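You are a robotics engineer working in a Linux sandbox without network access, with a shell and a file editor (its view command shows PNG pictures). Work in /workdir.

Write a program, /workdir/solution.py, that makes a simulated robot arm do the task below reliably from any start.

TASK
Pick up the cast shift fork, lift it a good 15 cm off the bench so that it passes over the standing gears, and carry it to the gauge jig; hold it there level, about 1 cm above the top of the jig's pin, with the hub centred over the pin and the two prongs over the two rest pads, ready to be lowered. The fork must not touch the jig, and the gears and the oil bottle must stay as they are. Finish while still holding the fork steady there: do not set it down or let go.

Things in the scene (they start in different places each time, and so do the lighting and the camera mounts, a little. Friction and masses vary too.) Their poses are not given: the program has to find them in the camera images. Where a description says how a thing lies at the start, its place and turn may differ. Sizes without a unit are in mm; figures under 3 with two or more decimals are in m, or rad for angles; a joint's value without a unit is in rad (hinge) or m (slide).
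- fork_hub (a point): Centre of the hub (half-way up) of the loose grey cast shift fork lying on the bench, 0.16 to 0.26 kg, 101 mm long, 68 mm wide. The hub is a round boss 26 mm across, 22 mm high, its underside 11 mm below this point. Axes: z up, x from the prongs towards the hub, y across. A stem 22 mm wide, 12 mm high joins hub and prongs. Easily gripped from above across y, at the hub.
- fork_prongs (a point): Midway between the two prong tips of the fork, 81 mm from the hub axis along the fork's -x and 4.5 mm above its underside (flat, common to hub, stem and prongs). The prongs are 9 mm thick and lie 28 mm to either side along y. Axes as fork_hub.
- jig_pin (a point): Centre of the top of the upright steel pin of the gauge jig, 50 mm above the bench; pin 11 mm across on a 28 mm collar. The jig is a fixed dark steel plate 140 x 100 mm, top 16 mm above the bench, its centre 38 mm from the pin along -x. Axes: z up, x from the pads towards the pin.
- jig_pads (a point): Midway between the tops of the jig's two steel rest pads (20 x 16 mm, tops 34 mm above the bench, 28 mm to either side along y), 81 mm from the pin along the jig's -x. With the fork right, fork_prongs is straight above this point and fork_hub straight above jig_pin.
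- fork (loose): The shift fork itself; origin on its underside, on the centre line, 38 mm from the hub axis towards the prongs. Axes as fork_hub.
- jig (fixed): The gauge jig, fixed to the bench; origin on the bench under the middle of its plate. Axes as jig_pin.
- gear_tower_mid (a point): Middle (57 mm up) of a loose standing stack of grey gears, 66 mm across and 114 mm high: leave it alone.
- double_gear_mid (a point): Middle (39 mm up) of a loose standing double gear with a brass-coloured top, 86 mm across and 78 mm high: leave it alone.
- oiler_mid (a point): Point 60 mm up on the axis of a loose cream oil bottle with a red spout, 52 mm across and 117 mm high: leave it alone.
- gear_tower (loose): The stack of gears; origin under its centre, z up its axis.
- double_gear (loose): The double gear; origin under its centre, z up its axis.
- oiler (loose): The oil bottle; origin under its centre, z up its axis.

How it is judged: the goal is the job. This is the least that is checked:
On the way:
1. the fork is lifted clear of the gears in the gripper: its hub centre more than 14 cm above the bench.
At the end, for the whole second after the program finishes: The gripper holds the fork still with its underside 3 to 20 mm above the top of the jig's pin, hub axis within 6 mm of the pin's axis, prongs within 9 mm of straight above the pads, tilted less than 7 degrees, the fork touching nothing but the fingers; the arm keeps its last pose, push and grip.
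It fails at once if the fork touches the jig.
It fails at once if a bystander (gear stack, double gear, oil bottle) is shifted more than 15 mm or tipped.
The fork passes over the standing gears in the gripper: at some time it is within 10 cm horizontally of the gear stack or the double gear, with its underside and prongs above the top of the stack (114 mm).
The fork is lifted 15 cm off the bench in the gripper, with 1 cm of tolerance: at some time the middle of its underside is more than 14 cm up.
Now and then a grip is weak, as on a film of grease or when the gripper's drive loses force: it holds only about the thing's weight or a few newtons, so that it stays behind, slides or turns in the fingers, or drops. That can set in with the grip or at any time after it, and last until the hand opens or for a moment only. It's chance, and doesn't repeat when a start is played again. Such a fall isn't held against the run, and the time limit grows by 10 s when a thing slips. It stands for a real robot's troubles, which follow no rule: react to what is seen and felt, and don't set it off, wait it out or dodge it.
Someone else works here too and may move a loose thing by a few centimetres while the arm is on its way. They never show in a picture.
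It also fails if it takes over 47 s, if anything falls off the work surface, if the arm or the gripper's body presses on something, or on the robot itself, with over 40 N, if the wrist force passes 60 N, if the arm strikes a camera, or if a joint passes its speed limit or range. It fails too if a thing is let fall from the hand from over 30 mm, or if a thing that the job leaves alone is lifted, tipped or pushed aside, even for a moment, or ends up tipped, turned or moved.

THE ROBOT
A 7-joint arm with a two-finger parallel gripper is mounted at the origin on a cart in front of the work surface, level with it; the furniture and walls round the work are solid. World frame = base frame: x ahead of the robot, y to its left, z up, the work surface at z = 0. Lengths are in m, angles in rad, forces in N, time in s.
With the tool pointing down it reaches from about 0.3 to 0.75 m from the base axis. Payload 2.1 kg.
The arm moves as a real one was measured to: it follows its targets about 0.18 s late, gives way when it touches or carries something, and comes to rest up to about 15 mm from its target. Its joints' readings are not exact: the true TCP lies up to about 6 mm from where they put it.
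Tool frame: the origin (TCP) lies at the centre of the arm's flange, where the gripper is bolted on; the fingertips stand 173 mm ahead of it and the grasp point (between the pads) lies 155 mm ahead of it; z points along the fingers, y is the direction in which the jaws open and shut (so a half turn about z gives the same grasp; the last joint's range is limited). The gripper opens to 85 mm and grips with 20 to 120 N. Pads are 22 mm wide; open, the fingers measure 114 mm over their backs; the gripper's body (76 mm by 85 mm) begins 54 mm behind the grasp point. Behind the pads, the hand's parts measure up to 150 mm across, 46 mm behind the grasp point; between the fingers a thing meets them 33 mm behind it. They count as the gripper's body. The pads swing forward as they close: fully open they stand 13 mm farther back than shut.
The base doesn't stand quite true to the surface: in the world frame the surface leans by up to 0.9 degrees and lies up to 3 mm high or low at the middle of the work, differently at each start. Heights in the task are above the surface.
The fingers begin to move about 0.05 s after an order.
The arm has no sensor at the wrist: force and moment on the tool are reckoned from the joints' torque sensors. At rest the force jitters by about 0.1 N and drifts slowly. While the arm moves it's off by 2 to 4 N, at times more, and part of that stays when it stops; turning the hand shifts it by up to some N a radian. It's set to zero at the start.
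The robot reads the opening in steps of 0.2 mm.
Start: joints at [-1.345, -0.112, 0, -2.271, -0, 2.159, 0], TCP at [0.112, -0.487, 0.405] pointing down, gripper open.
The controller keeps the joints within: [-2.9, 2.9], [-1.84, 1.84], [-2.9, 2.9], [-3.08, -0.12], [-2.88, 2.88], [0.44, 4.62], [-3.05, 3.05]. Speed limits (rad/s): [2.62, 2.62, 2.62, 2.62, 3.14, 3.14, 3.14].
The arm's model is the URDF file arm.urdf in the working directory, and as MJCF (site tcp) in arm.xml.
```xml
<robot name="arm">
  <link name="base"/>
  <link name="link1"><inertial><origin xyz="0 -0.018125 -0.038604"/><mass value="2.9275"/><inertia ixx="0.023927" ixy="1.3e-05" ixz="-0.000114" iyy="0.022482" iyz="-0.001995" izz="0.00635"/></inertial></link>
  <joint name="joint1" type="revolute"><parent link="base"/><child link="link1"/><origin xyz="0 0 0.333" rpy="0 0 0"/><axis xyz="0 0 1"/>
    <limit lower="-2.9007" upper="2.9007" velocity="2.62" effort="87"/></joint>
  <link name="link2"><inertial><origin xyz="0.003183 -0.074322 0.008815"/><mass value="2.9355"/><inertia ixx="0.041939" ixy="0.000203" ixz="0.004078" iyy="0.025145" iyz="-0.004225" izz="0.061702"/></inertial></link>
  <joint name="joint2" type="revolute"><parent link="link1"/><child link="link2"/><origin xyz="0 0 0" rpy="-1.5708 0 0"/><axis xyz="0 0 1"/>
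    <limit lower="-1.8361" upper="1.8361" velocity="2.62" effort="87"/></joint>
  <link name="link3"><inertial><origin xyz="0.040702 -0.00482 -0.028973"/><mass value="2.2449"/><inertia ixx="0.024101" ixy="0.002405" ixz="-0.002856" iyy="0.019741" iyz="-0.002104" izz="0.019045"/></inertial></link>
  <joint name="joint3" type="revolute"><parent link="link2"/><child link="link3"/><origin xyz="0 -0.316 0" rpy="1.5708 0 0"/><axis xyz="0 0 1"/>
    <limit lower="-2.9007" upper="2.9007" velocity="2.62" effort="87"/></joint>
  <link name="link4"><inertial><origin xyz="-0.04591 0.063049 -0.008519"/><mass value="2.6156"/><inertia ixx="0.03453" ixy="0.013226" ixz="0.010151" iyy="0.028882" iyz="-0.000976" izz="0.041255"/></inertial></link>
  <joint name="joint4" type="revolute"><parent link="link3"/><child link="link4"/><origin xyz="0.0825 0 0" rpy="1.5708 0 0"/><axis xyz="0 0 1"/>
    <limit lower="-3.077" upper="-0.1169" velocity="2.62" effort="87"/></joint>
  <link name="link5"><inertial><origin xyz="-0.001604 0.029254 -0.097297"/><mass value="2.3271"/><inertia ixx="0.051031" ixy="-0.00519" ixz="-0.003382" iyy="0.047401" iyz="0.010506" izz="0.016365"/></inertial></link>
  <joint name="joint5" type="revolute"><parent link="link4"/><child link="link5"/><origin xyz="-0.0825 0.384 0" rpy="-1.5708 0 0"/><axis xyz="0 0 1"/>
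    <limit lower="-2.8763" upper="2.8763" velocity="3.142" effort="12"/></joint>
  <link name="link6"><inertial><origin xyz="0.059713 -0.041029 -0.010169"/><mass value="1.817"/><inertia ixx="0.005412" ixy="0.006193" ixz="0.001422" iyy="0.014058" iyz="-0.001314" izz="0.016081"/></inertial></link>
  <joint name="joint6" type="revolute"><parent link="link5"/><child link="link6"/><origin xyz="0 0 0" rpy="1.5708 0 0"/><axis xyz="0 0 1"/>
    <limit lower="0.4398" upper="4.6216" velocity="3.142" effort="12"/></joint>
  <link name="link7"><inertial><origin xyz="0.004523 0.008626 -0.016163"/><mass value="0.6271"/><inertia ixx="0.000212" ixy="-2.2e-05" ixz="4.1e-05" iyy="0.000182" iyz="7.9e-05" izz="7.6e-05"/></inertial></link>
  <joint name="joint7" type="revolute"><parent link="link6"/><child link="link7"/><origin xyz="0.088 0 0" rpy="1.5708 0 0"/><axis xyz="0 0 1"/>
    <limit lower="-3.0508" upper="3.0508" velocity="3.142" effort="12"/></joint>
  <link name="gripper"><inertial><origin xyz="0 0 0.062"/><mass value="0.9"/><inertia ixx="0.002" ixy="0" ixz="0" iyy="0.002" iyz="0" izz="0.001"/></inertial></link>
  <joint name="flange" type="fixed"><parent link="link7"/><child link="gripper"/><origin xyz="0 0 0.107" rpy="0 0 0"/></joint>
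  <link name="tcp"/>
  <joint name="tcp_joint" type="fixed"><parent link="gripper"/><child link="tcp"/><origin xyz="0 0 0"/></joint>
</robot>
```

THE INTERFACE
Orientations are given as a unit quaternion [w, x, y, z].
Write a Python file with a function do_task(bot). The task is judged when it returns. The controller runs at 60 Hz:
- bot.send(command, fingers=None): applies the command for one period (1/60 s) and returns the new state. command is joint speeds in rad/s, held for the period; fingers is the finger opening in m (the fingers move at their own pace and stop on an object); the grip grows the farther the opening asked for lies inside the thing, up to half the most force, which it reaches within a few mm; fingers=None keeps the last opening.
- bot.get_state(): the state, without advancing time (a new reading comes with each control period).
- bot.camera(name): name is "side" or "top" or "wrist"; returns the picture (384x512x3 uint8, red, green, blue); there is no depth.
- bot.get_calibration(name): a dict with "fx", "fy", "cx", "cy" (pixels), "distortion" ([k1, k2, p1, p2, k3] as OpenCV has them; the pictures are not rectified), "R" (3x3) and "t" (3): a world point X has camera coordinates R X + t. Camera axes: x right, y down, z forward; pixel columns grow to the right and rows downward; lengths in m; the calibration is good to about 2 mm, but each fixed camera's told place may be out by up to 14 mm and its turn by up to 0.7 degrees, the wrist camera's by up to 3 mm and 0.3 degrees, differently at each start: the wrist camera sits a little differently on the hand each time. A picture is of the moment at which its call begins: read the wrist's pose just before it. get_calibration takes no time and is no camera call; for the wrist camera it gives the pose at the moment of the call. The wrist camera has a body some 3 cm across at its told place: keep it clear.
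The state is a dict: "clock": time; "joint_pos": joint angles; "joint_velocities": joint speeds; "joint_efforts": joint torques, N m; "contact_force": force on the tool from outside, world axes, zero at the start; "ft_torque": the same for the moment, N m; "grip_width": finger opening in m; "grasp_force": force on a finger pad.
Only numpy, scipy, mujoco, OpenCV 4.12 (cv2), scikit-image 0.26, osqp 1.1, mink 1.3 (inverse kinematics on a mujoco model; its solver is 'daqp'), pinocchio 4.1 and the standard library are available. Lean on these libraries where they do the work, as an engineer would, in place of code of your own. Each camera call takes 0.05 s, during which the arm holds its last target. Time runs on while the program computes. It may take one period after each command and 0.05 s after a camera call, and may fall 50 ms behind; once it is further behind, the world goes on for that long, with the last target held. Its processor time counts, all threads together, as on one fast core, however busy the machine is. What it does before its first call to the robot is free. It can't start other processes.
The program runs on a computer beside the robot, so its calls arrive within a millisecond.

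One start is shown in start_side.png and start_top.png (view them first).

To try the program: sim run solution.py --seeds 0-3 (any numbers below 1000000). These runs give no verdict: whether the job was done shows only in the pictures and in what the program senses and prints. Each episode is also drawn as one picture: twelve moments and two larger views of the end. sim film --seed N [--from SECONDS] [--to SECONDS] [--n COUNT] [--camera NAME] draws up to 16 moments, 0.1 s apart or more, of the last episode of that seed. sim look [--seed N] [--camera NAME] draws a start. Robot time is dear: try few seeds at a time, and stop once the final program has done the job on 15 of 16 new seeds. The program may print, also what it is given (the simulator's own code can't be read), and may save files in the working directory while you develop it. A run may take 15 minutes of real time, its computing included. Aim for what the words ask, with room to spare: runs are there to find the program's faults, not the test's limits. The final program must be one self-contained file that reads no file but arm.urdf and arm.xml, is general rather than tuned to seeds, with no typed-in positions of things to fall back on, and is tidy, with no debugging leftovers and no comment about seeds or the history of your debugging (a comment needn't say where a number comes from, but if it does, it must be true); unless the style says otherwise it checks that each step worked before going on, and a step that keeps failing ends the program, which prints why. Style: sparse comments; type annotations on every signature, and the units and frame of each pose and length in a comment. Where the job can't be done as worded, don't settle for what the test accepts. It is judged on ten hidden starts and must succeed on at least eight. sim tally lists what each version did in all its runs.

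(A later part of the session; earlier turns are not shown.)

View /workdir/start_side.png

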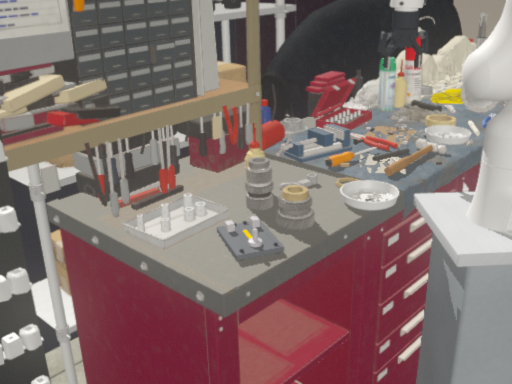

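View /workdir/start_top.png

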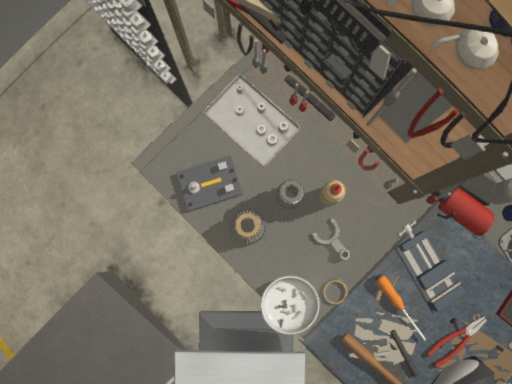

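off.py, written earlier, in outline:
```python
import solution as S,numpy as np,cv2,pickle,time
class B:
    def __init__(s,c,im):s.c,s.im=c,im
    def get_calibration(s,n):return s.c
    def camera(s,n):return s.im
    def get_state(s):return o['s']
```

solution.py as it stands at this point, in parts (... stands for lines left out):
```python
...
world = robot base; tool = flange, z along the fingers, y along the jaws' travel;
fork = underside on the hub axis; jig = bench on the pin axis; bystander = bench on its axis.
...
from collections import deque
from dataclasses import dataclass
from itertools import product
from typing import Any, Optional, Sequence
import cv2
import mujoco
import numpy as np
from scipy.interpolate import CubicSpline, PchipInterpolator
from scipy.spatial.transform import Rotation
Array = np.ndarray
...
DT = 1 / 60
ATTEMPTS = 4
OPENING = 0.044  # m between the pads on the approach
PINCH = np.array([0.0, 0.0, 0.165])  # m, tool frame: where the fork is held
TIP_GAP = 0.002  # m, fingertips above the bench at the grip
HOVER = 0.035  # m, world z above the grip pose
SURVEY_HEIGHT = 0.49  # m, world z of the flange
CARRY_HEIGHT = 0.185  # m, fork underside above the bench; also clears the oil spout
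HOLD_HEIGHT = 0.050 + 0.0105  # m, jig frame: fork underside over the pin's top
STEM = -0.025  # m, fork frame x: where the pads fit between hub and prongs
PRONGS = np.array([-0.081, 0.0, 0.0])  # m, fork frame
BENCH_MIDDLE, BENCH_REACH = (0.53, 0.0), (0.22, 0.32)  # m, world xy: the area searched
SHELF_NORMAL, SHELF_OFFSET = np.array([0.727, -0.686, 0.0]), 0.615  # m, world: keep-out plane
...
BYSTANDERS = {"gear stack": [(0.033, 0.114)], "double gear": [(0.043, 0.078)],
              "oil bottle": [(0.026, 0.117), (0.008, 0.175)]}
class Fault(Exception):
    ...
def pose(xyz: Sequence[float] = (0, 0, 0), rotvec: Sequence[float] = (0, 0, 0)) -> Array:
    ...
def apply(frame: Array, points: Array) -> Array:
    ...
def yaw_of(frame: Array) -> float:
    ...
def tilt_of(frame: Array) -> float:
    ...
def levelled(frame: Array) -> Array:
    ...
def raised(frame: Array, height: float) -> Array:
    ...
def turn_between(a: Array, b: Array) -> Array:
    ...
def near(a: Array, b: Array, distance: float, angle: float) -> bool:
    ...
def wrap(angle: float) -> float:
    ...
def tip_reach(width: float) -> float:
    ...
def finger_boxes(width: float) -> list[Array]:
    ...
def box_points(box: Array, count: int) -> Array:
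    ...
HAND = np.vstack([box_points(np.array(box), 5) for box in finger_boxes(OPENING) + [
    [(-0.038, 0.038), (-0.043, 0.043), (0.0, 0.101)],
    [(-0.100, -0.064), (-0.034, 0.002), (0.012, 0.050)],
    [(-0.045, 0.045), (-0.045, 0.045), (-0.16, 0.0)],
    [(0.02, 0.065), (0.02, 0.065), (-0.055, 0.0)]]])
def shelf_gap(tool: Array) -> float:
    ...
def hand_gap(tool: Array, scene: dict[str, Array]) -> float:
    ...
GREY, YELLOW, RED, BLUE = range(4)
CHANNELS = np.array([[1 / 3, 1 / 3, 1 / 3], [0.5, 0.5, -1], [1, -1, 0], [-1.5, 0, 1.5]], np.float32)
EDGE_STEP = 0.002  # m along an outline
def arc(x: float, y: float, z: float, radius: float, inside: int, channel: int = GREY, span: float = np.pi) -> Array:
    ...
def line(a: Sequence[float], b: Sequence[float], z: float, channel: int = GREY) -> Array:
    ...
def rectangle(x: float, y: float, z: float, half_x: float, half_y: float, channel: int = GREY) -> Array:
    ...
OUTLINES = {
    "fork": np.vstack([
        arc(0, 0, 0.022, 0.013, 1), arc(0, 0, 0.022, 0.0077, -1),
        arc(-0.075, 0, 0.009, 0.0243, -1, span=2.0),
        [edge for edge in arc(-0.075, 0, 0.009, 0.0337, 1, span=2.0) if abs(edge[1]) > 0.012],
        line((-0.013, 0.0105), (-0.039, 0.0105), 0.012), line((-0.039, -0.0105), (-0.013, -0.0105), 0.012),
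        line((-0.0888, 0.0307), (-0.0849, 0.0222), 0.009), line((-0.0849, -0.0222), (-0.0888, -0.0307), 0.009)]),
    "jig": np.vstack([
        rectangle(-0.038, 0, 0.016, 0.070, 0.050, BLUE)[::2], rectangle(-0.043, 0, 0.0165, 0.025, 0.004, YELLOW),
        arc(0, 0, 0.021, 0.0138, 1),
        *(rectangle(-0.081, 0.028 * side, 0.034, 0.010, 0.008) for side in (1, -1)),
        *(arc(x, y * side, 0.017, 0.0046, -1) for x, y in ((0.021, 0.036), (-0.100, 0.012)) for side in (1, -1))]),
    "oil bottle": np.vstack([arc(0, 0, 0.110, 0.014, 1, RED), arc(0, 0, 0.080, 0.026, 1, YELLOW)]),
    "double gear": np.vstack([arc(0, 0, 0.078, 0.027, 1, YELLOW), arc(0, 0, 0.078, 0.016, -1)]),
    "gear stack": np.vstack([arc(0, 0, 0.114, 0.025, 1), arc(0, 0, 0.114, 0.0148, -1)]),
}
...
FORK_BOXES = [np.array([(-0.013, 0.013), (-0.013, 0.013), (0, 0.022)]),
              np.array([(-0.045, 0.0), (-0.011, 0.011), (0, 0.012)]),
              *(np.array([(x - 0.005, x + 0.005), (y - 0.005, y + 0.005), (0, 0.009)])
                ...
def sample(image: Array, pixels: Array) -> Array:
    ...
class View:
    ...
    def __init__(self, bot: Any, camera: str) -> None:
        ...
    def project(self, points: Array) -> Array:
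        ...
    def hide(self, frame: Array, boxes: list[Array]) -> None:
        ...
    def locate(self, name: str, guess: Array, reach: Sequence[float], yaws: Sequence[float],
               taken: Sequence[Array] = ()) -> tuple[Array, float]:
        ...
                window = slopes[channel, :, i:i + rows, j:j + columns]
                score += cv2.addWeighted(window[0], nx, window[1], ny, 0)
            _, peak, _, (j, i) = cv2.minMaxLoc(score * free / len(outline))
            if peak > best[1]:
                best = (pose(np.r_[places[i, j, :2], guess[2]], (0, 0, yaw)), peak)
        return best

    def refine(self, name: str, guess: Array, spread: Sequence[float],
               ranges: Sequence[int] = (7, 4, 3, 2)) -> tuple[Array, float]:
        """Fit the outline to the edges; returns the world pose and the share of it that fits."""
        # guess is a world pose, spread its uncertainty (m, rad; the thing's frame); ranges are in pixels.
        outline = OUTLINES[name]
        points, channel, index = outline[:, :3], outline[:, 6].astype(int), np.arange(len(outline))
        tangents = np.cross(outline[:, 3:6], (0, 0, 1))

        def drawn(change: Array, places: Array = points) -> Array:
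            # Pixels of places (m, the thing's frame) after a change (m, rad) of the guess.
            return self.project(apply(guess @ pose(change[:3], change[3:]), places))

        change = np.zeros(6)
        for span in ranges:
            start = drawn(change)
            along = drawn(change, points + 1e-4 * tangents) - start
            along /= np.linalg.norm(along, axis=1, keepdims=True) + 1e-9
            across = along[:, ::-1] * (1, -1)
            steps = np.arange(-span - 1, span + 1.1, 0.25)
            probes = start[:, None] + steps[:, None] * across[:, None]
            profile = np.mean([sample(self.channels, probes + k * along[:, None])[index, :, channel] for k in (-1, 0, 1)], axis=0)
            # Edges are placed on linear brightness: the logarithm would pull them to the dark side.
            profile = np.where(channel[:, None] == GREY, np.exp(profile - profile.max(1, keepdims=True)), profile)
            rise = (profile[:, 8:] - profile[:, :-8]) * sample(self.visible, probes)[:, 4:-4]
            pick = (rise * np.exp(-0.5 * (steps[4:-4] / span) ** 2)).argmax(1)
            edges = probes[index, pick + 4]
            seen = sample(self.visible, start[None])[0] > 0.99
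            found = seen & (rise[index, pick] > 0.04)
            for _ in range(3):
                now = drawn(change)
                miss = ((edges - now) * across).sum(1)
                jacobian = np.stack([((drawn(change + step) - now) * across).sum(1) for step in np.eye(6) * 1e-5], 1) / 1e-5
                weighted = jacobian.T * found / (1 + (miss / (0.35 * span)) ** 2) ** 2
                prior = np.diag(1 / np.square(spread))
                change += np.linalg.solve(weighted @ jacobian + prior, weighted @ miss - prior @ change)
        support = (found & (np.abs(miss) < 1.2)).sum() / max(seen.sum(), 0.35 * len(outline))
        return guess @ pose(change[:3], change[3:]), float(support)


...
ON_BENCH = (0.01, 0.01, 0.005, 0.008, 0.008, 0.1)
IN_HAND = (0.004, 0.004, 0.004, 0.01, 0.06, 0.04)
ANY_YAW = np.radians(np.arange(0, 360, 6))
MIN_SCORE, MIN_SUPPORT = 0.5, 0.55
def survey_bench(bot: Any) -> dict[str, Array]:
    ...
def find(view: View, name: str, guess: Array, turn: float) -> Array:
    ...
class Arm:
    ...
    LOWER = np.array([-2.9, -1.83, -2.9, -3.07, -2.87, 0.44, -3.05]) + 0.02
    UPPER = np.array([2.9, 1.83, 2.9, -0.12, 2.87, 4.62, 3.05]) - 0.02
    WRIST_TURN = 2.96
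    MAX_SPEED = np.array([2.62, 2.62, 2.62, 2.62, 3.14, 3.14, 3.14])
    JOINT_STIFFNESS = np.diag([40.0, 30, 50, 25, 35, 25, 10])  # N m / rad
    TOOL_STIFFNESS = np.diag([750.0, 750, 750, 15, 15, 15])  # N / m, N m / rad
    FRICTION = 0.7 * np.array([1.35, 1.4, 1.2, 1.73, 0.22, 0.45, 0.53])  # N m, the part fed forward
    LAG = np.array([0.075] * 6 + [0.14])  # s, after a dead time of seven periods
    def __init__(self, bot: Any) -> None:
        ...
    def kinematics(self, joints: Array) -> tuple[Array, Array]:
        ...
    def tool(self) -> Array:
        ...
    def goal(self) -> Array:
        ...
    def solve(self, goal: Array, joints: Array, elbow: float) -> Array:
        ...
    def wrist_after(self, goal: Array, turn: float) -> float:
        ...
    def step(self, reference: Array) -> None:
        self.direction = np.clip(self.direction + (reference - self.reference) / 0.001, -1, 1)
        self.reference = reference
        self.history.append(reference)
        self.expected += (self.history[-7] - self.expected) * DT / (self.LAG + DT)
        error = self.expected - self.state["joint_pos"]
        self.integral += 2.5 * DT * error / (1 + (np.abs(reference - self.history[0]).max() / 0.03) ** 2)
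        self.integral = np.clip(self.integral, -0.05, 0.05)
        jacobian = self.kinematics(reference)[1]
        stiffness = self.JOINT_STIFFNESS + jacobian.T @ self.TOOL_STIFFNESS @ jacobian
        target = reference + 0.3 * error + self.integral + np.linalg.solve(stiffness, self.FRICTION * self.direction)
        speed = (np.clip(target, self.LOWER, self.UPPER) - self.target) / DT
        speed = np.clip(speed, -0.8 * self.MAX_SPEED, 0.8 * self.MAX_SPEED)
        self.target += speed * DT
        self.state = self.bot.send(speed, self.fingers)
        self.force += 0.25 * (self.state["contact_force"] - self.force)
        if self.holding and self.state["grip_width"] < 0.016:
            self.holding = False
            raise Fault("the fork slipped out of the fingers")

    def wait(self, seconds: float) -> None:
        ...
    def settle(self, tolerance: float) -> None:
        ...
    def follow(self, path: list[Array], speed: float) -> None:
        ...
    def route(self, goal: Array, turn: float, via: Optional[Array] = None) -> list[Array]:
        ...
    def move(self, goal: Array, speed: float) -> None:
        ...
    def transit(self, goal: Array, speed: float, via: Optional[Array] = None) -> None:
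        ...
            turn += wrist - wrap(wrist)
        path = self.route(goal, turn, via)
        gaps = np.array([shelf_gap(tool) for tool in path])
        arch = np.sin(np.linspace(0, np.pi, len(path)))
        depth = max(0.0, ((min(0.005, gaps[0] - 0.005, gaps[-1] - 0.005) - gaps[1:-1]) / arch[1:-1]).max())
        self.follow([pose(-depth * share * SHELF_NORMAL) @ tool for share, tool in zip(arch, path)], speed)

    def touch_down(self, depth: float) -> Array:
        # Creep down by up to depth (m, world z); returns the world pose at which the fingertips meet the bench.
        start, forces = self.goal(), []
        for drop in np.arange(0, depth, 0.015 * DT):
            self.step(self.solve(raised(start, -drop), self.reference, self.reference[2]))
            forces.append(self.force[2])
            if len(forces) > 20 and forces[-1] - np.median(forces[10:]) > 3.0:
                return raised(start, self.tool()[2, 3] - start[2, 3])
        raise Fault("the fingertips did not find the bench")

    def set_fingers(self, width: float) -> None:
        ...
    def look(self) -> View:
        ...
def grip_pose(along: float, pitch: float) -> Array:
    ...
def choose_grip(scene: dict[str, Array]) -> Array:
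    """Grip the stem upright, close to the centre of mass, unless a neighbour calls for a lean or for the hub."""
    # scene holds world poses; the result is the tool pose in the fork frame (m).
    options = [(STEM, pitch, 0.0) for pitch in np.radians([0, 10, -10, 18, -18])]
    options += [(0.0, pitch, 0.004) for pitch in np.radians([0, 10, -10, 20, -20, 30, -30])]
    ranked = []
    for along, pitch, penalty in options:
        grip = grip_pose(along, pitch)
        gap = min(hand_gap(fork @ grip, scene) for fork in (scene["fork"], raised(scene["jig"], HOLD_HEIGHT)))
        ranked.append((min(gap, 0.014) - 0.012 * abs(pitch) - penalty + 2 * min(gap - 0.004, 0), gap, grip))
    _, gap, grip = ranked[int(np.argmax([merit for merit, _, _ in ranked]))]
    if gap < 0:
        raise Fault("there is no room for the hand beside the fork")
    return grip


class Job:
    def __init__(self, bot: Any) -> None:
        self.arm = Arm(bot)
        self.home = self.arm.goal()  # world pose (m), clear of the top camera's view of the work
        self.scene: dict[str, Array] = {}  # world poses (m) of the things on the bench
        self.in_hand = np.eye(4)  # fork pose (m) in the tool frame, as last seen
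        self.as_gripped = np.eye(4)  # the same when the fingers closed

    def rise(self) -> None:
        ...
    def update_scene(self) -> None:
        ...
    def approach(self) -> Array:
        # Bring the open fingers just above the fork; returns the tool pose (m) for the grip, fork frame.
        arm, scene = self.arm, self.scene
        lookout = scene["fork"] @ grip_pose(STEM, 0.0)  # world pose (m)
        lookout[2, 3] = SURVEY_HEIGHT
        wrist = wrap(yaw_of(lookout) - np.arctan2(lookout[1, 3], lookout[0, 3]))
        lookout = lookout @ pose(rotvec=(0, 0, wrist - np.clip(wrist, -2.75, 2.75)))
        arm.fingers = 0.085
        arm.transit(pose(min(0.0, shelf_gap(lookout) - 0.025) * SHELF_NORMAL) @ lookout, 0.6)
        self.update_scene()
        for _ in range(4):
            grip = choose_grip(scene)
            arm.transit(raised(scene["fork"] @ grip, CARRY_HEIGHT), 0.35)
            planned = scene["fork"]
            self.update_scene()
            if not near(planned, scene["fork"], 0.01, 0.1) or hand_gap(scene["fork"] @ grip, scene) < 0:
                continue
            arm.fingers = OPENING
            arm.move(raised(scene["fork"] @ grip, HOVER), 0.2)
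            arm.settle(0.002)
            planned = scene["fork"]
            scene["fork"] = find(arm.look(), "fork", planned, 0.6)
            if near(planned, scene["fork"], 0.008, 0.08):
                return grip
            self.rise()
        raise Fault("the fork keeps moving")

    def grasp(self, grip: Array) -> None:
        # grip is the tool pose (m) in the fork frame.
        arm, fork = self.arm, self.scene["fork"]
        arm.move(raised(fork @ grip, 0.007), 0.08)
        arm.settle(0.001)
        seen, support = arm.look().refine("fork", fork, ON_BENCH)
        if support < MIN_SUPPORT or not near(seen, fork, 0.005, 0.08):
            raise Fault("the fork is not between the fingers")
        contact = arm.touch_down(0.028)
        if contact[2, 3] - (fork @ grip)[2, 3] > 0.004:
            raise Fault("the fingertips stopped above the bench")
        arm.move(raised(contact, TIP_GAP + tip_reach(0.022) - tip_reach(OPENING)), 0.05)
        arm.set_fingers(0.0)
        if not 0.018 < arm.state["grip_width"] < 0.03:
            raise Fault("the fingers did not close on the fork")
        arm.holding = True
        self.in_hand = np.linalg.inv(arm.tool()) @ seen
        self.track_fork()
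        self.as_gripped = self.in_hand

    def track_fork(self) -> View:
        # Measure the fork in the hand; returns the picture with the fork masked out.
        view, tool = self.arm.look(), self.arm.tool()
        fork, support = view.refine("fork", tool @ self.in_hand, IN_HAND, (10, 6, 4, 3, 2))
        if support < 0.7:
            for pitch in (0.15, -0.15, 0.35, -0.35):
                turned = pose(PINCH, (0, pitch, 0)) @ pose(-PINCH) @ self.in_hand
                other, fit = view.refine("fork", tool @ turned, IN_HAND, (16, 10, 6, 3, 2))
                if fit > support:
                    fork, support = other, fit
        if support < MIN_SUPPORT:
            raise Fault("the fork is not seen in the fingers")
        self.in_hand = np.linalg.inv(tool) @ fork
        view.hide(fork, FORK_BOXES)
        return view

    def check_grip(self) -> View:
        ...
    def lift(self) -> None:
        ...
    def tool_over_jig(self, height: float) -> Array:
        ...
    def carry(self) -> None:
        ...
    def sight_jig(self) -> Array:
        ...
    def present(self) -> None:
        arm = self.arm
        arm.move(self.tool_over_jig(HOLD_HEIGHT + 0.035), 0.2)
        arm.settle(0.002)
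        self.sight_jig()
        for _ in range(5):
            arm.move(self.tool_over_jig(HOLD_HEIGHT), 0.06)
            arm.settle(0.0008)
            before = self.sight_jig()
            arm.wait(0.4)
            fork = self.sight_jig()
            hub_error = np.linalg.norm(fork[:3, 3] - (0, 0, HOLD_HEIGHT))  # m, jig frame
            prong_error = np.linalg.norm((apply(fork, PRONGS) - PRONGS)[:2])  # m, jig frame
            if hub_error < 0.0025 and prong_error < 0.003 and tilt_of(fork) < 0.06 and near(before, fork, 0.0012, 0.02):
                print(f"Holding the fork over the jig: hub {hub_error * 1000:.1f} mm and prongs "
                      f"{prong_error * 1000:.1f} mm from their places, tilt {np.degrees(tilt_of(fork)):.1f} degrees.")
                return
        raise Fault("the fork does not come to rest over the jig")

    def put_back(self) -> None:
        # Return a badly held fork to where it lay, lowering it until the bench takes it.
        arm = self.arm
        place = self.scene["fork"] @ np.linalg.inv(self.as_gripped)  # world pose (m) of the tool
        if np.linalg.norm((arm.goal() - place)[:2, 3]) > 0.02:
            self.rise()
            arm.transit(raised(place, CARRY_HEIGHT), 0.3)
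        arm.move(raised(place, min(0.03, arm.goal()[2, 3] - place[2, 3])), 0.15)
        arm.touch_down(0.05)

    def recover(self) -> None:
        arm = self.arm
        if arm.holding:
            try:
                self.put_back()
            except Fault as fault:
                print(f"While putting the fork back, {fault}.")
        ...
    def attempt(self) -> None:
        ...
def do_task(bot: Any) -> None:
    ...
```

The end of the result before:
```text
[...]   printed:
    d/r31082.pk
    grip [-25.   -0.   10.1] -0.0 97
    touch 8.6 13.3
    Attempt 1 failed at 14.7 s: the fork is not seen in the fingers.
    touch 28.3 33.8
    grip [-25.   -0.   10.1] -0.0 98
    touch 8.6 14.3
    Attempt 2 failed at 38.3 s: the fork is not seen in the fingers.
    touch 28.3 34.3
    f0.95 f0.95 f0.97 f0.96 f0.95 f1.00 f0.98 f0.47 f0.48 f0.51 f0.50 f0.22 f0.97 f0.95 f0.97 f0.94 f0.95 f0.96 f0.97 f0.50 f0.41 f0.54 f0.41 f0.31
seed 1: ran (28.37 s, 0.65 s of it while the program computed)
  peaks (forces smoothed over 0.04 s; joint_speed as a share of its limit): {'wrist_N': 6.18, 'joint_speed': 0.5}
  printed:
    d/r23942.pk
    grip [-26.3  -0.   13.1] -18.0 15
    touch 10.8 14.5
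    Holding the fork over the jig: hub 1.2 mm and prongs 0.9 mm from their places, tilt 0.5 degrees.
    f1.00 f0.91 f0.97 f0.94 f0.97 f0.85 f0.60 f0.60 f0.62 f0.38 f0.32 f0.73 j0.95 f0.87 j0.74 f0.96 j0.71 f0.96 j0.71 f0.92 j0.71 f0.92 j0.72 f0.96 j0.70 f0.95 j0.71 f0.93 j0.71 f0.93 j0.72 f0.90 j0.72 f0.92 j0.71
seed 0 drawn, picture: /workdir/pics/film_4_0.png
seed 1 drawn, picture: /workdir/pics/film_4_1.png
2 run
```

```bash
cd /workdir; cat > show.py <<'E'
from off import *
import sys
T=[]
for a in sys.argv[1:]:
    n,ix=a.split(':');LG,IM=pickle.load(open(f'd/r{n}.pk','rb'))
    for i in eval('['+ix+']'):
        nm,c,im,st,fs=IM[i];v=S.View(B(c,im),nm);im=cv2.resize(im[...,::-1],None,fx=1.25,fy=1.25)
        for k in('fork','jig'):
            g=[f for f in fs if f[0]==k]
            if g:
                f=max(g,key=lambda f:f[3])
                for p in (v.project(S.apply(f[2],S.OUTLINES[k][:,:3]))*1.25+.125).round().astype(int):cv2.circle(im,tuple(map(int,p)),0,(0,0,255) if k=='fork' else(0,255,0))
        cv2.putText(im,f"{n}:{i} t={st['clock'] if st else 0:.1f} "+' '.join('%.2f'%f[3] for f in fs),(5,470),0,.6,(0,255,255));T.append(im)
while len(T)%3:T.append(T[0]*0)
cv2.imwrite('m.png',np.vstack([np.hstack(T[i:i+3]) for i in range(0,len(T),3)]))
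E
python3 show.py 31082:1,3,5,7,8 23942:1,4,6,7,8,9,-1
cat > tl.py <<'E'
from off import *
import sys
np.set_printoptions(precision=1)
a=S.Arm(B(0,0))
for n in sys.argv[1:]:
    LG,IM=pickle.load(open(f'd/r{n}.pk','rb'))
    for i,(nm,c,im,st,fs) in enumerate(IM):
        if not fs:continue
        f=max([f for f in fs if f[0]=='fork'],key=lambda f:f[3]);t=a.kinematics(st['joint_pos'])[0];h=np.linalg.inv(t)@f[2];j=[f for f in fs if f[0]=='jig']
        print(i,round(st['clock'],1),'w%.1f F%.0f'%(st['grip_width']*1e3,st['grasp_force']),'%.2f'%f[3],f[2][:3,3]*1e3,h[:3,3]*1e3,np.degrees(S.turn_between(S.pose(rotvec=(np.pi,0,0)),h)),*([j[0][2][:3,3]*1e3,(np.linalg.inv(j[0][2])@f[2])[:3,3]*1e3] if j else []))
E
python3 tl.py 31082 23942
```

View /workdir/m.png

```text
1 2.8 w84.9 F0 0.95 [605.6 118.8   0. ] [ 24.1  -8.2 487.7] [ -0.1  -0.3 -17.7]
2 4.0 w84.9 F0 0.95 [603.  118.6   2.9] [ 29.9  -4.  357. ] [ 0.6 -0.  -0.6]
3 6.2 w44.1 F0 0.97 [600.9 119.7   5. ] [ 25.1   1.4 208.2] [-0.2 -1.   0.1]
4 7.7 w44.1 F0 0.96 [600.5 119.8   5.4] [ 26.3   0.4 181.9] [-0.2 -1.   0. ]
5 9.7 w19.7 F62 0.95 [599.8 121.1   6.3] [ 27.4  -0.1 174.7] [-0.5 -0.8  0.2]
6 10.6 w19.7 F62 1.00 [599.2 117.3  22.8] [ 27.4  -0.1 174.4] [-0.6 -0.6  0.2]
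7 12.1 w19.7 F62 0.98 [595.2 118.4 195.2] [ 27.4  -0.1 174.5] [-0.4 -0.6  0.2]
8 14.7 w19.7 F62 0.51 [ 561.1 -146.   180.1] [ 26.9  -0.8 177.3] [-0.3 -2.8 -0.2]
10 26.2 w84.9 F0 0.97 [607.1 118.7  -0.6] [ 29.6  -9.1 488.4] [ -0.1  -0.1 -16.9]
11 27.4 w84.9 F0 0.95 [604.5 118.8   2.7] [ 30.6  -2.8 356.9] [ 0.4  0.2 -0.2]
12 29.6 w44.1 F0 0.97 [602.4 119.9   5. ] [ 25.1   1.5 208. ] [-0.  -1.   0.1]
13 31.2 w44.1 F0 0.94 [602.  120.1   5.4] [ 26.    1.2 181.5] [-0.7 -1.   0.1]
14 33.2 w19.7 F63 0.95 [600.5 121.6   6.2] [ 27.5  -0.1 174.7] [-0.4 -0.9  0.2]
15 34.2 w19.7 F62 0.96 [599.8 117.7  22.5] [ 27.5  -0.1 174.5] [-0.4 -0.7  0.2]
16 35.6 w19.7 F62 0.97 [596.4 118.8 195. ] [ 27.5  -0.1 174.7] [-0.3 -0.8  0.2]
17 38.3 w19.7 F62 0.54 [ 561.3 -145.9  181.1] [ 27.1  -0.7 176.5] [-0.2 -2.2 -0.1]
1 2.3 w84.9 F0 1.00 [ 558.4 -210.5   -4.2] [ 40.8  33.6 490.7] [-0.1  0.1 -0.8]
2 3.6 w84.9 F0 0.91 [ 553.7 -209.    -0.3] [-35.1  -6.4 355.6] [  0.2 -17.5  -0.3]
3 5.8 w44.1 F0 0.97 [ 550.7 -207.     2.1] [  7.8  -2.6 217.6] [ -0.3 -18.6  -0.1]
4 7.6 w44.1 F0 0.94 [ 550.2 -206.8    2.2] [ 18.2  -1.2 191.4] [ -0.5 -18.6  -0. ]
5 9.7 w19.5 F63 0.97 [ 551.6 -209.1    2.9] [ 21.9   2.8 184.2] [ -0.7 -18.7   0.1]
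6 10.7 w19.5 F63 0.85 [ 556.5 -210.6   18.3] [ 21.9   2.7 184.4] [ -0.6 -18.6   0.1]
7 12.1 w19.5 F63 0.62 [ 550.3 -208.3  191.7] [ 22.    2.6 184.5] [ -0.5 -18.6   0.1]
8 14.4 w19.5 F63 0.73 [597.5 187.  182.7] [ 22.5   2.6 185.1] [ -0.5 -18.3  -0. ] [616.8 171.9  -0.5] [ 22.8  10.3 183.2]
9 16.4 w19.5 F63 0.87 [620.4 171.7  95.7] [ 22.    2.3 184.8] [ -0.3 -18.8  -0.1] [615.9 171.1  -0.6] [-1.6 -4.3 96.4]
10 18.6 w19.5 F63 0.96 [615.1 170.3  61.3] [ 21.9   2.7 184.6] [ -0.6 -18.8   0.2] [615.4 170.8   0.3] [-0.1  0.5 61. ]
11 19.0 w19.5 F63 0.96 [616.3 170.6  60.5] [ 22.    2.8 184.6] [ -0.8 -18.7   0.2] [615.5 170.9   0.5] [-0.3 -0.6 60. ]
12 20.6 w19.5 F63 0.92 [618.8 173.5  61.6] [ 22.    2.9 184.5] [ -0.9 -18.7   0.3] [615.4 170.9   0.3] [ 1.1 -4.1 61.3]
13 21.0 w19.5 F63 0.92 [617.3 171.9  59.7] [ 22.    2.8 184.6] [ -1.  -18.7   0.2] [615.4 170.9   0.3] [ 0.4 -2.1 59.4]
14 22.6 w19.5 F63 0.96 [618.1 171.3  62.8] [ 22.    2.9 184.6] [ -1.  -18.7   0.2] [615.5 170.9   0.4] [-0.5 -2.6 62.5]
15 23.0 w19.5 F63 0.95 [618.2 171.3  62.9] [ 22.    2.9 184.6] [ -1.  -18.7   0.2] [615.5 170.9   0.4] [-0.6 -2.6 62.6]
16 24.6 w19.5 F63 0.93 [618.1 171.3  63. ] [ 22.    2.9 184.6] [ -1.  -18.7   0.2] [615.5 170.9   0.5] [-0.5 -2.6 62.5]
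17 25.0 w19.5 F63 0.93 [618.  171.3  62.8] [ 22.    3.  184.6] [ -1.  -18.7   0.3] [615.4 170.9   0.3] [-0.4 -2.5 62.5]
18 26.6 w19.5 F63 0.90 [617.1 171.1  62.1] [ 22.    3.  184.5] [ -1.1 -18.7   0.3] [615.4 171.    0.2] [-0.3 -1.6 61.8]
19 27.0 w19.5 F63 0.92 [616.5 171.1  61.6] [ 22.    3.  184.6] [ -1.  -18.7   0.3] [615.5 171.    0.3] [-0.1 -0.9 61.3]
```

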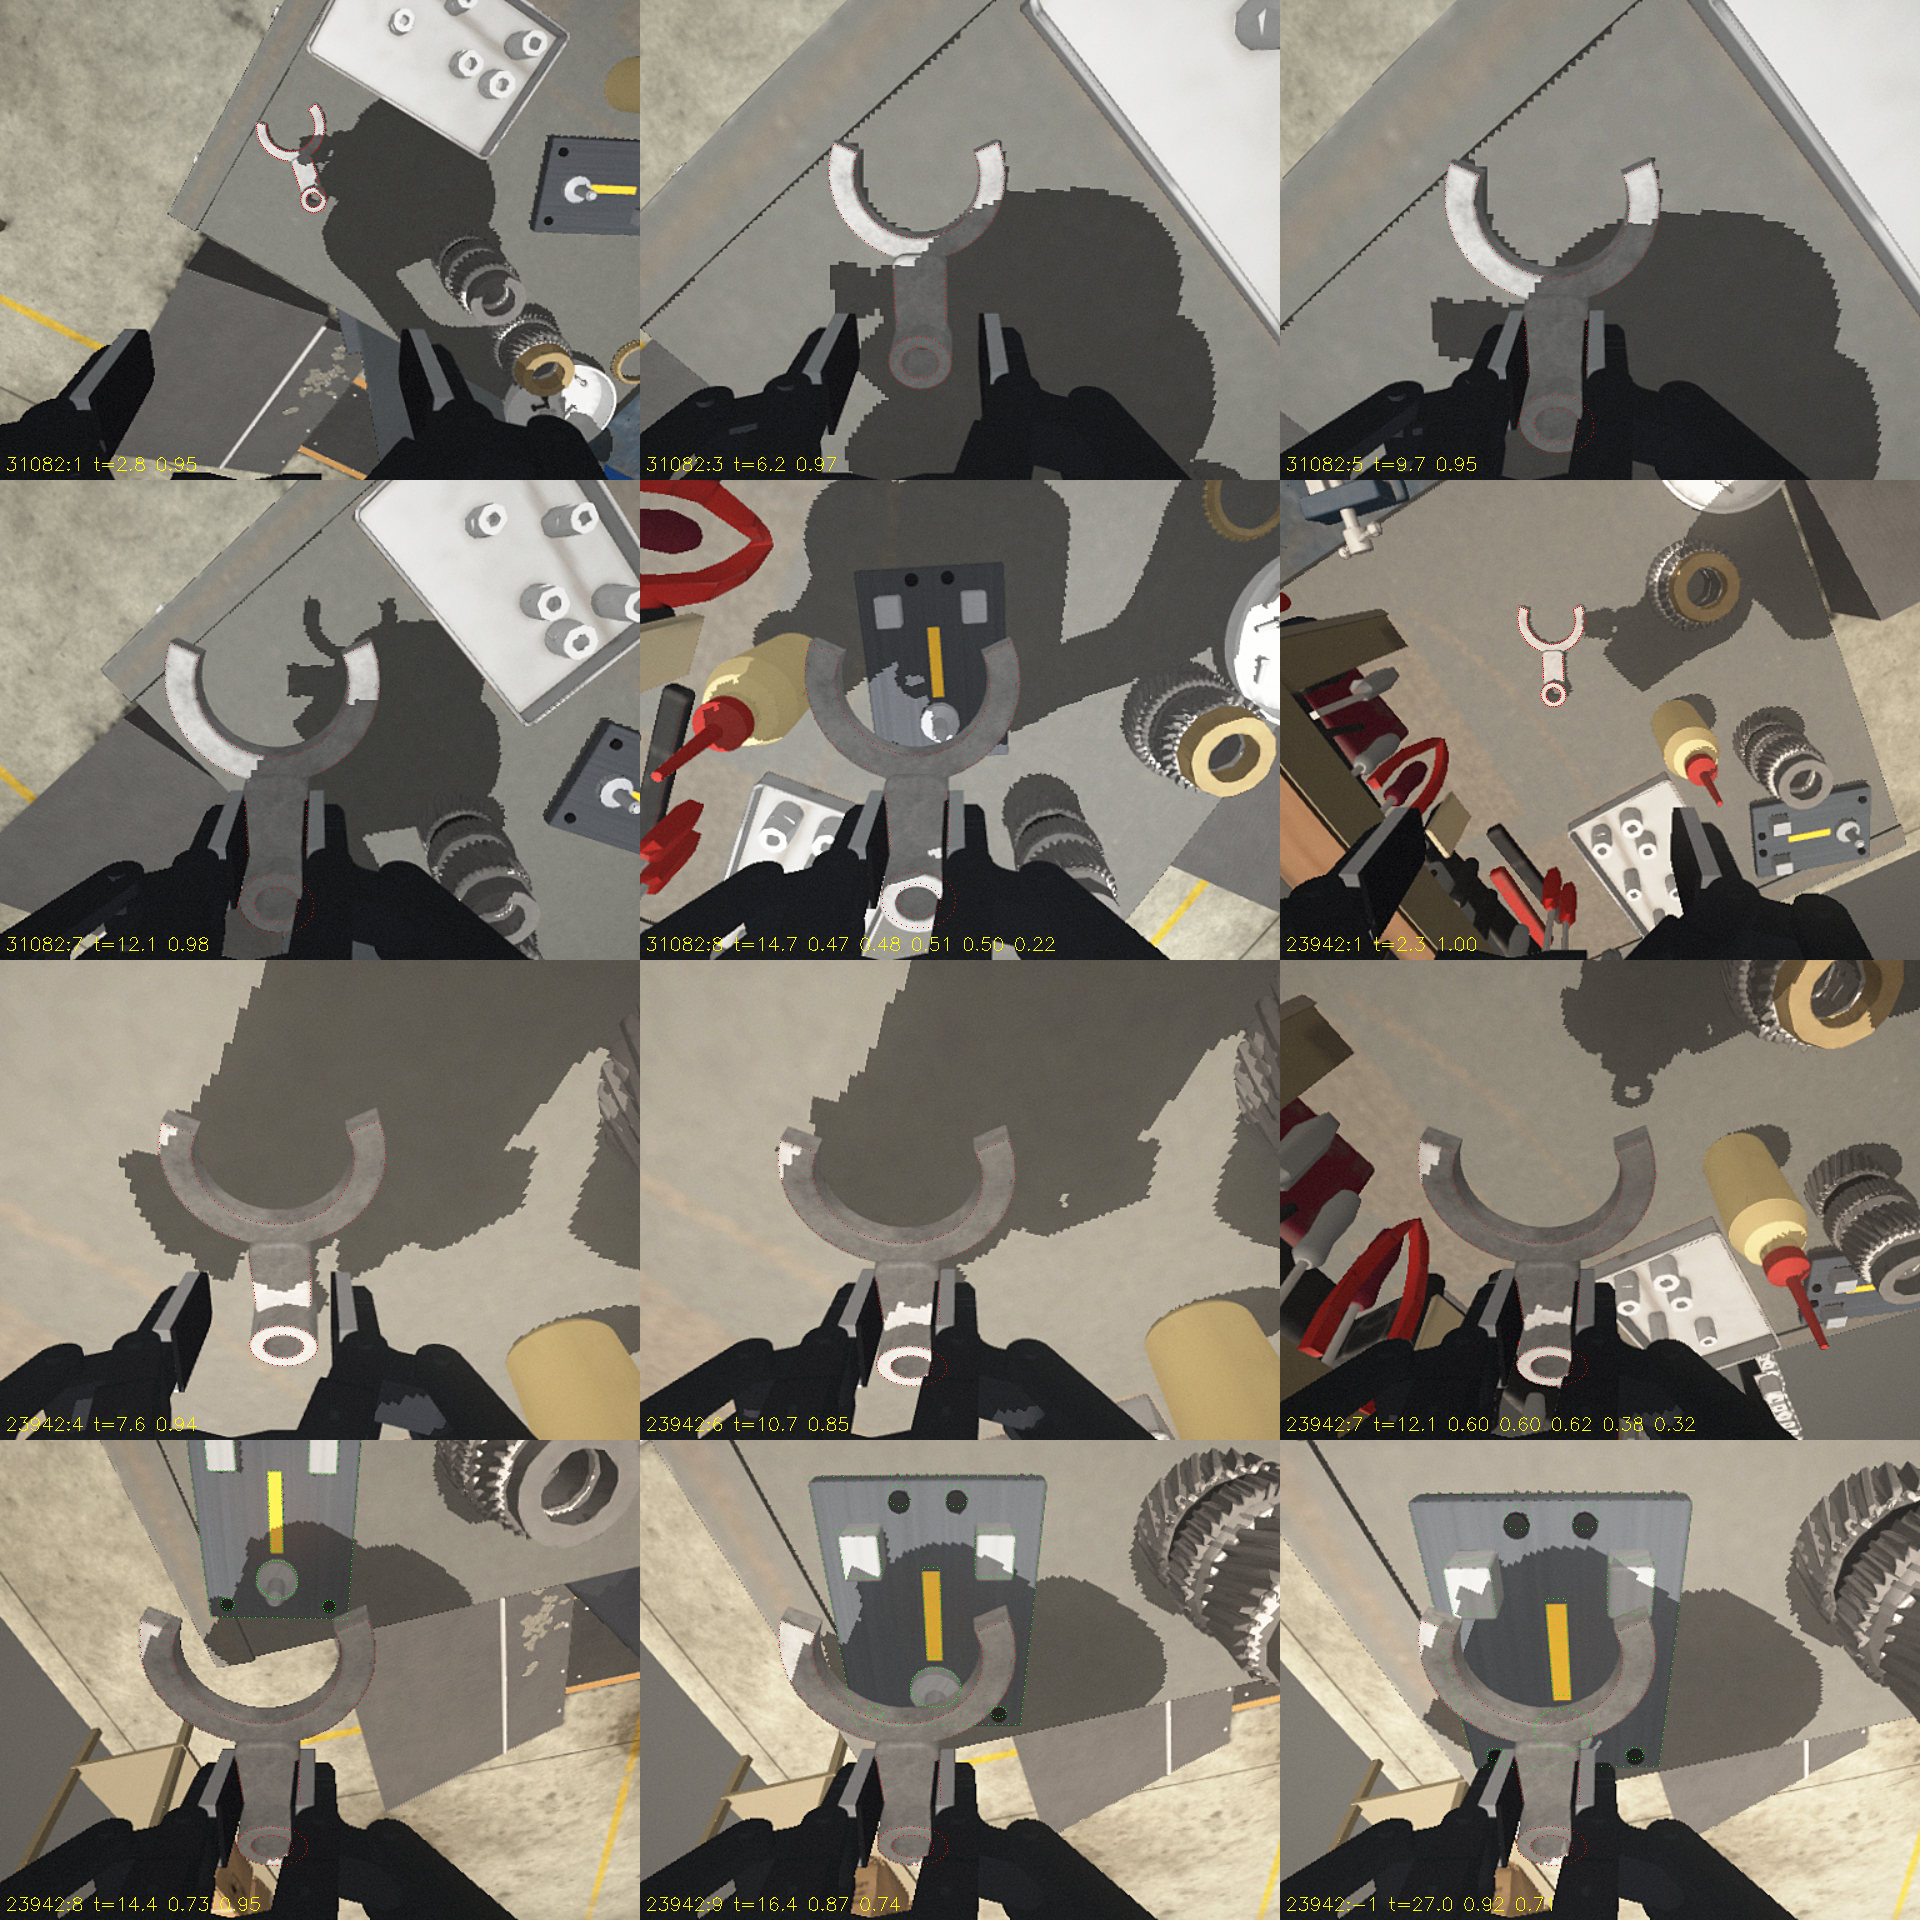

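```bash
cd /workdir; python3 - <<'E'
s=open('solution.py').read()
def R(a,b):
    global s
    assert s.count(a)==1,a
    s=s.replace(a,b)
R('''        outline = OUTLINES[name]
        points, channel''','''        outline, silhouette = self.edges_in_sight(name, guess)
        points, channel''')
R('''    def refine(self''','''    def edges_in_sight(self, name: str, frame: Array) -> tuple[Array, Array]:
        """The outline, and which of its points border a background that may be brighter or darker."""
        # frame is the thing's world pose (m).
        outline = OUTLINES[name]
        if name != "fork":
            return outline, np.zeros(len(outline), bool)
        rays = outline[:, :3] - apply(np.linalg.inv(frame), self.eye)
        wall_shown = (rays * outline[:, 3:6]).sum(1) / np.linalg.norm(rays, axis=1)
        lower_edges = outline[(wall_shown > 0.15) & (outline[:, 2] < 0.01)] * (1, 1, 0, 1, 1, 1, 1)
        return np.vstack([outline, lower_edges]), np.r_[wall_shown < 0.03, np.ones(len(lower_edges), bool)]

    def refine(self''')
R('''            pick = (rise''','''            rise[silhouette] = np.maximum(rise[silhouette], -0.7 * rise[silhouette])
            pick = (rise''')
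R("(rise[index, pick] > 0.04)","(rise[index, pick] > 0.035)")
R('''IN_HAND, (10, 6, 4, 3, 2))
        if support < 0.7:
            for pitch in (0.15''','''IN_HAND, (3, 2, 2))
        if support < 0.75:
            for pitch in (0.0, 0.15''')
R("(16, 10, 6, 3, 2)","(12, 7, 4, 3, 2)")
R("- 0.012 * abs(pitch)","- 0.02 * abs(pitch)")
R('["grip_width"] < 0.016','["grip_width"] < 0.013');R("if not 0.018 <","if not 0.016 <")
R('''        for _ in range(5):
            arm.move(self.tool_over_jig(HOLD_HEIGHT), 0.06)
            arm.settle(0.0008)
            before = self.sight_jig()
            arm.wait(0.4)
            fork = self.sight_jig()
''','''        for _ in range(16):
            if not near(arm.goal() @ self.in_hand, raised(self.scene["jig"], HOLD_HEIGHT), 0.0015, 0.025):
                arm.move(self.tool_over_jig(HOLD_HEIGHT), 0.05)
                arm.settle(0.001)
                fork = self.sight_jig()
            arm.wait(0.3)
            before, fork = fork, self.sight_jig()
''')
R("        arm.settle(0.002)\n        self.sight_jig()","        arm.settle(0.002)\n        fork = self.sight_jig()")
R("near(before, fork, 0.0012, 0.02)","near(before, fork, 0.0008, 0.02)")
R('''    def touch_down(self, depth: float) -> Array:
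        # Creep down by up to depth (m, world z); returns the world pose at which the fingertips meet the bench.''','''    def touch_down(self, depth: float, speed: float, force: float) -> Array:
        # Creep down by up to depth (m, world z) at speed (m/s); returns the world pose at which force (N) is felt.''')
R("0.015 * DT","speed * DT");R("(forces[10:]) > 3.0","(forces[10:]) > force");R("touch_down(0.028)","touch_down(0.028, 0.015, 3.0)");R("touch_down(0.05)","touch_down(0.08, 0.04, 8.0)");R("min(0.03, arm.goal()","min(0.05, arm.goal()")
R('''        self.rise()
        arm.transit(self.home, 0.6)

    def attempt(self) -> None:
        self.scene = survey_bench(self.arm.bot)
        self.grasp(self.approach())
''','''        self.rise()
        away = np.linalg.norm((apply(arm.goal(), PINCH) - self.scene["fork"][:3, 3])[:2]) if self.reached_fork else np.inf
        if away > 0.04:
            self.scene = {}
            arm.transit(self.home, 0.6)

    def attempt(self) -> None:
        self.reached_fork = False
        self.scene = self.scene or survey_bench(self.arm.bot)
        grip = self.approach()
        self.reached_fork = True
        self.grasp(grip)
''')
R("when the fingers closed\n","when the fingers closed\n        self.reached_fork = False\n")
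open('solution.py','w').write(s)
h=open('hook.txt').read().replace("def _t(s,d)","def _t(s,*d)").replace("_td(s,d)","_td(s,*d)");open('hook.txt','w').write(h)
E
cat > re.py.txt <<'E'
from off import *
import sys
np.set_printoptions(precision=1)
a=S.Arm(B(0,0));T=[]
for n in sys.argv[1:]:
    LG,IM=pickle.load(open(f'd/r{n}.pk','rb'));h=None
    for i,(nm,c,im,st,fs) in enumerate(IM[:12]):
        if not fs:continue
        t=a.kinematics(st['joint_pos'])[0];v=S.View(B(c,im),nm);v.hide(t,S.finger_boxes(st['grip_width']))
        if st['grasp_force']<5:f,u=v.refine('fork',fs[0][1],S.ON_BENCH);w=[]
        else:
            f,u=v.refine('fork',fs[0][1],S.IN_HAND,(3,2,2));w=[round(v.refine('fork',fs[0][1]@S.pose(d),S.IN_HAND,r)[1],2) for d in((.004,0,0),(0,0,-.005),(-.03,0,0)) for r in((3,2,2),(12,7,4,3,2))]
        h=np.linalg.inv(t)@f;print(i,round(u,2),h[:3,3]*1e3,np.degrees(S.turn_between(S.pose(rotvec=(np.pi,0,0)),h)),w)
        if i in(1,8):T.append((im[...,::-1]+(1-v.visible[...,None])*[0,60,0]).clip(0,255).astype('u1'))
cv2.imwrite('m.png',np.hstack(T))
E
python3 re.py.txt 31082 23942
```

View /workdir/m.png

```text
1 0.91 [ 24.2  -8.3 487.8] [ -0.1  -0.3 -17.8] []
2 0.89 [ 30.   -4.1 357.4] [ 0.6 -0.  -0.7] []
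3 0.92 [ 25.    1.4 208.2] [-0.2 -1.1  0.1] []
4 0.92 [ 26.3   0.4 181.9] [-0.2 -1.   0. ] []
5 0.88 [ 27.5  -0.4 174.8] [-0.5 -0.6  0. ] [0.38, 0.92, 0.37, 0.92, 0.09, 0.1]
6 0.99 [ 27.5  -0.2 173.8] [-0.7 -0.1  0.1] [0.38, 0.99, 0.97, 0.99, 0.08, 0.11]
7 0.98 [ 27.5  -0.1 174.2] [-0.6 -0.3  0.2] [0.47, 0.96, 0.98, 0.98, 0.13, 0.14]
8 0.87 [ 27.2  -0.3 174. ] [-0.5 -0.7  0.1] [0.34, 0.86, 0.25, 0.86, 0.11, 0.15]
10 0.92 [ 29.6  -9.2 488.4] [ -0.1  -0.1 -16.9] []
11 0.9 [ 30.7  -2.8 357.1] [ 0.4  0.2 -0.3] []
1 0.93 [ 40.9  33.6 490.9] [-0.2  0.2 -0.9] []
2 0.91 [-34.9  -6.3 355.7] [  0.1 -17.5  -0.3] []
3 0.96 [  8.   -2.6 217.9] [ -0.3 -18.6  -0.1] []
4 0.94 [ 18.4  -1.2 191.6] [ -0.6 -18.6  -0. ] []
5 0.6 [ 24.2   2.3 186.1] [ -0.6 -16.5   0.1] [0.25, 0.92, 0.18, 0.31, 0.05, 0.06]
6 0.92 [ 22.2   3.  184.6] [ -1.3 -18.8   0.2] [0.81, 0.91, 0.17, 0.92, 0.08, 0.11]
7 0.93 [ 22.5   2.6 184.3] [ -0.9 -18.5  -0.1] [0.76, 0.91, 0.26, 0.92, 0.11, 0.09]
8 0.96 [ 22.1   3.  184.7] [ -0.9 -18.9   0.3] [0.56, 0.91, 0.34, 0.94, 0.19, 0.21]
9 0.88 [ 22.2   2.7 184.8] [ -0.7 -18.7   0.1] [0.8, 0.94, 0.29, 0.54, 0.14, 0.23]
10 0.88 [ 22.    3.  184.6] [ -0.8 -18.8   0.4] [0.88, 0.95, 0.19, 0.79, 0.17, 0.19]
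11 0.87 [ 22.1   3.1 184.6] [ -0.9 -18.7   0.4] [0.74, 0.96, 0.24, 0.87, 0.15, 0.2]
```

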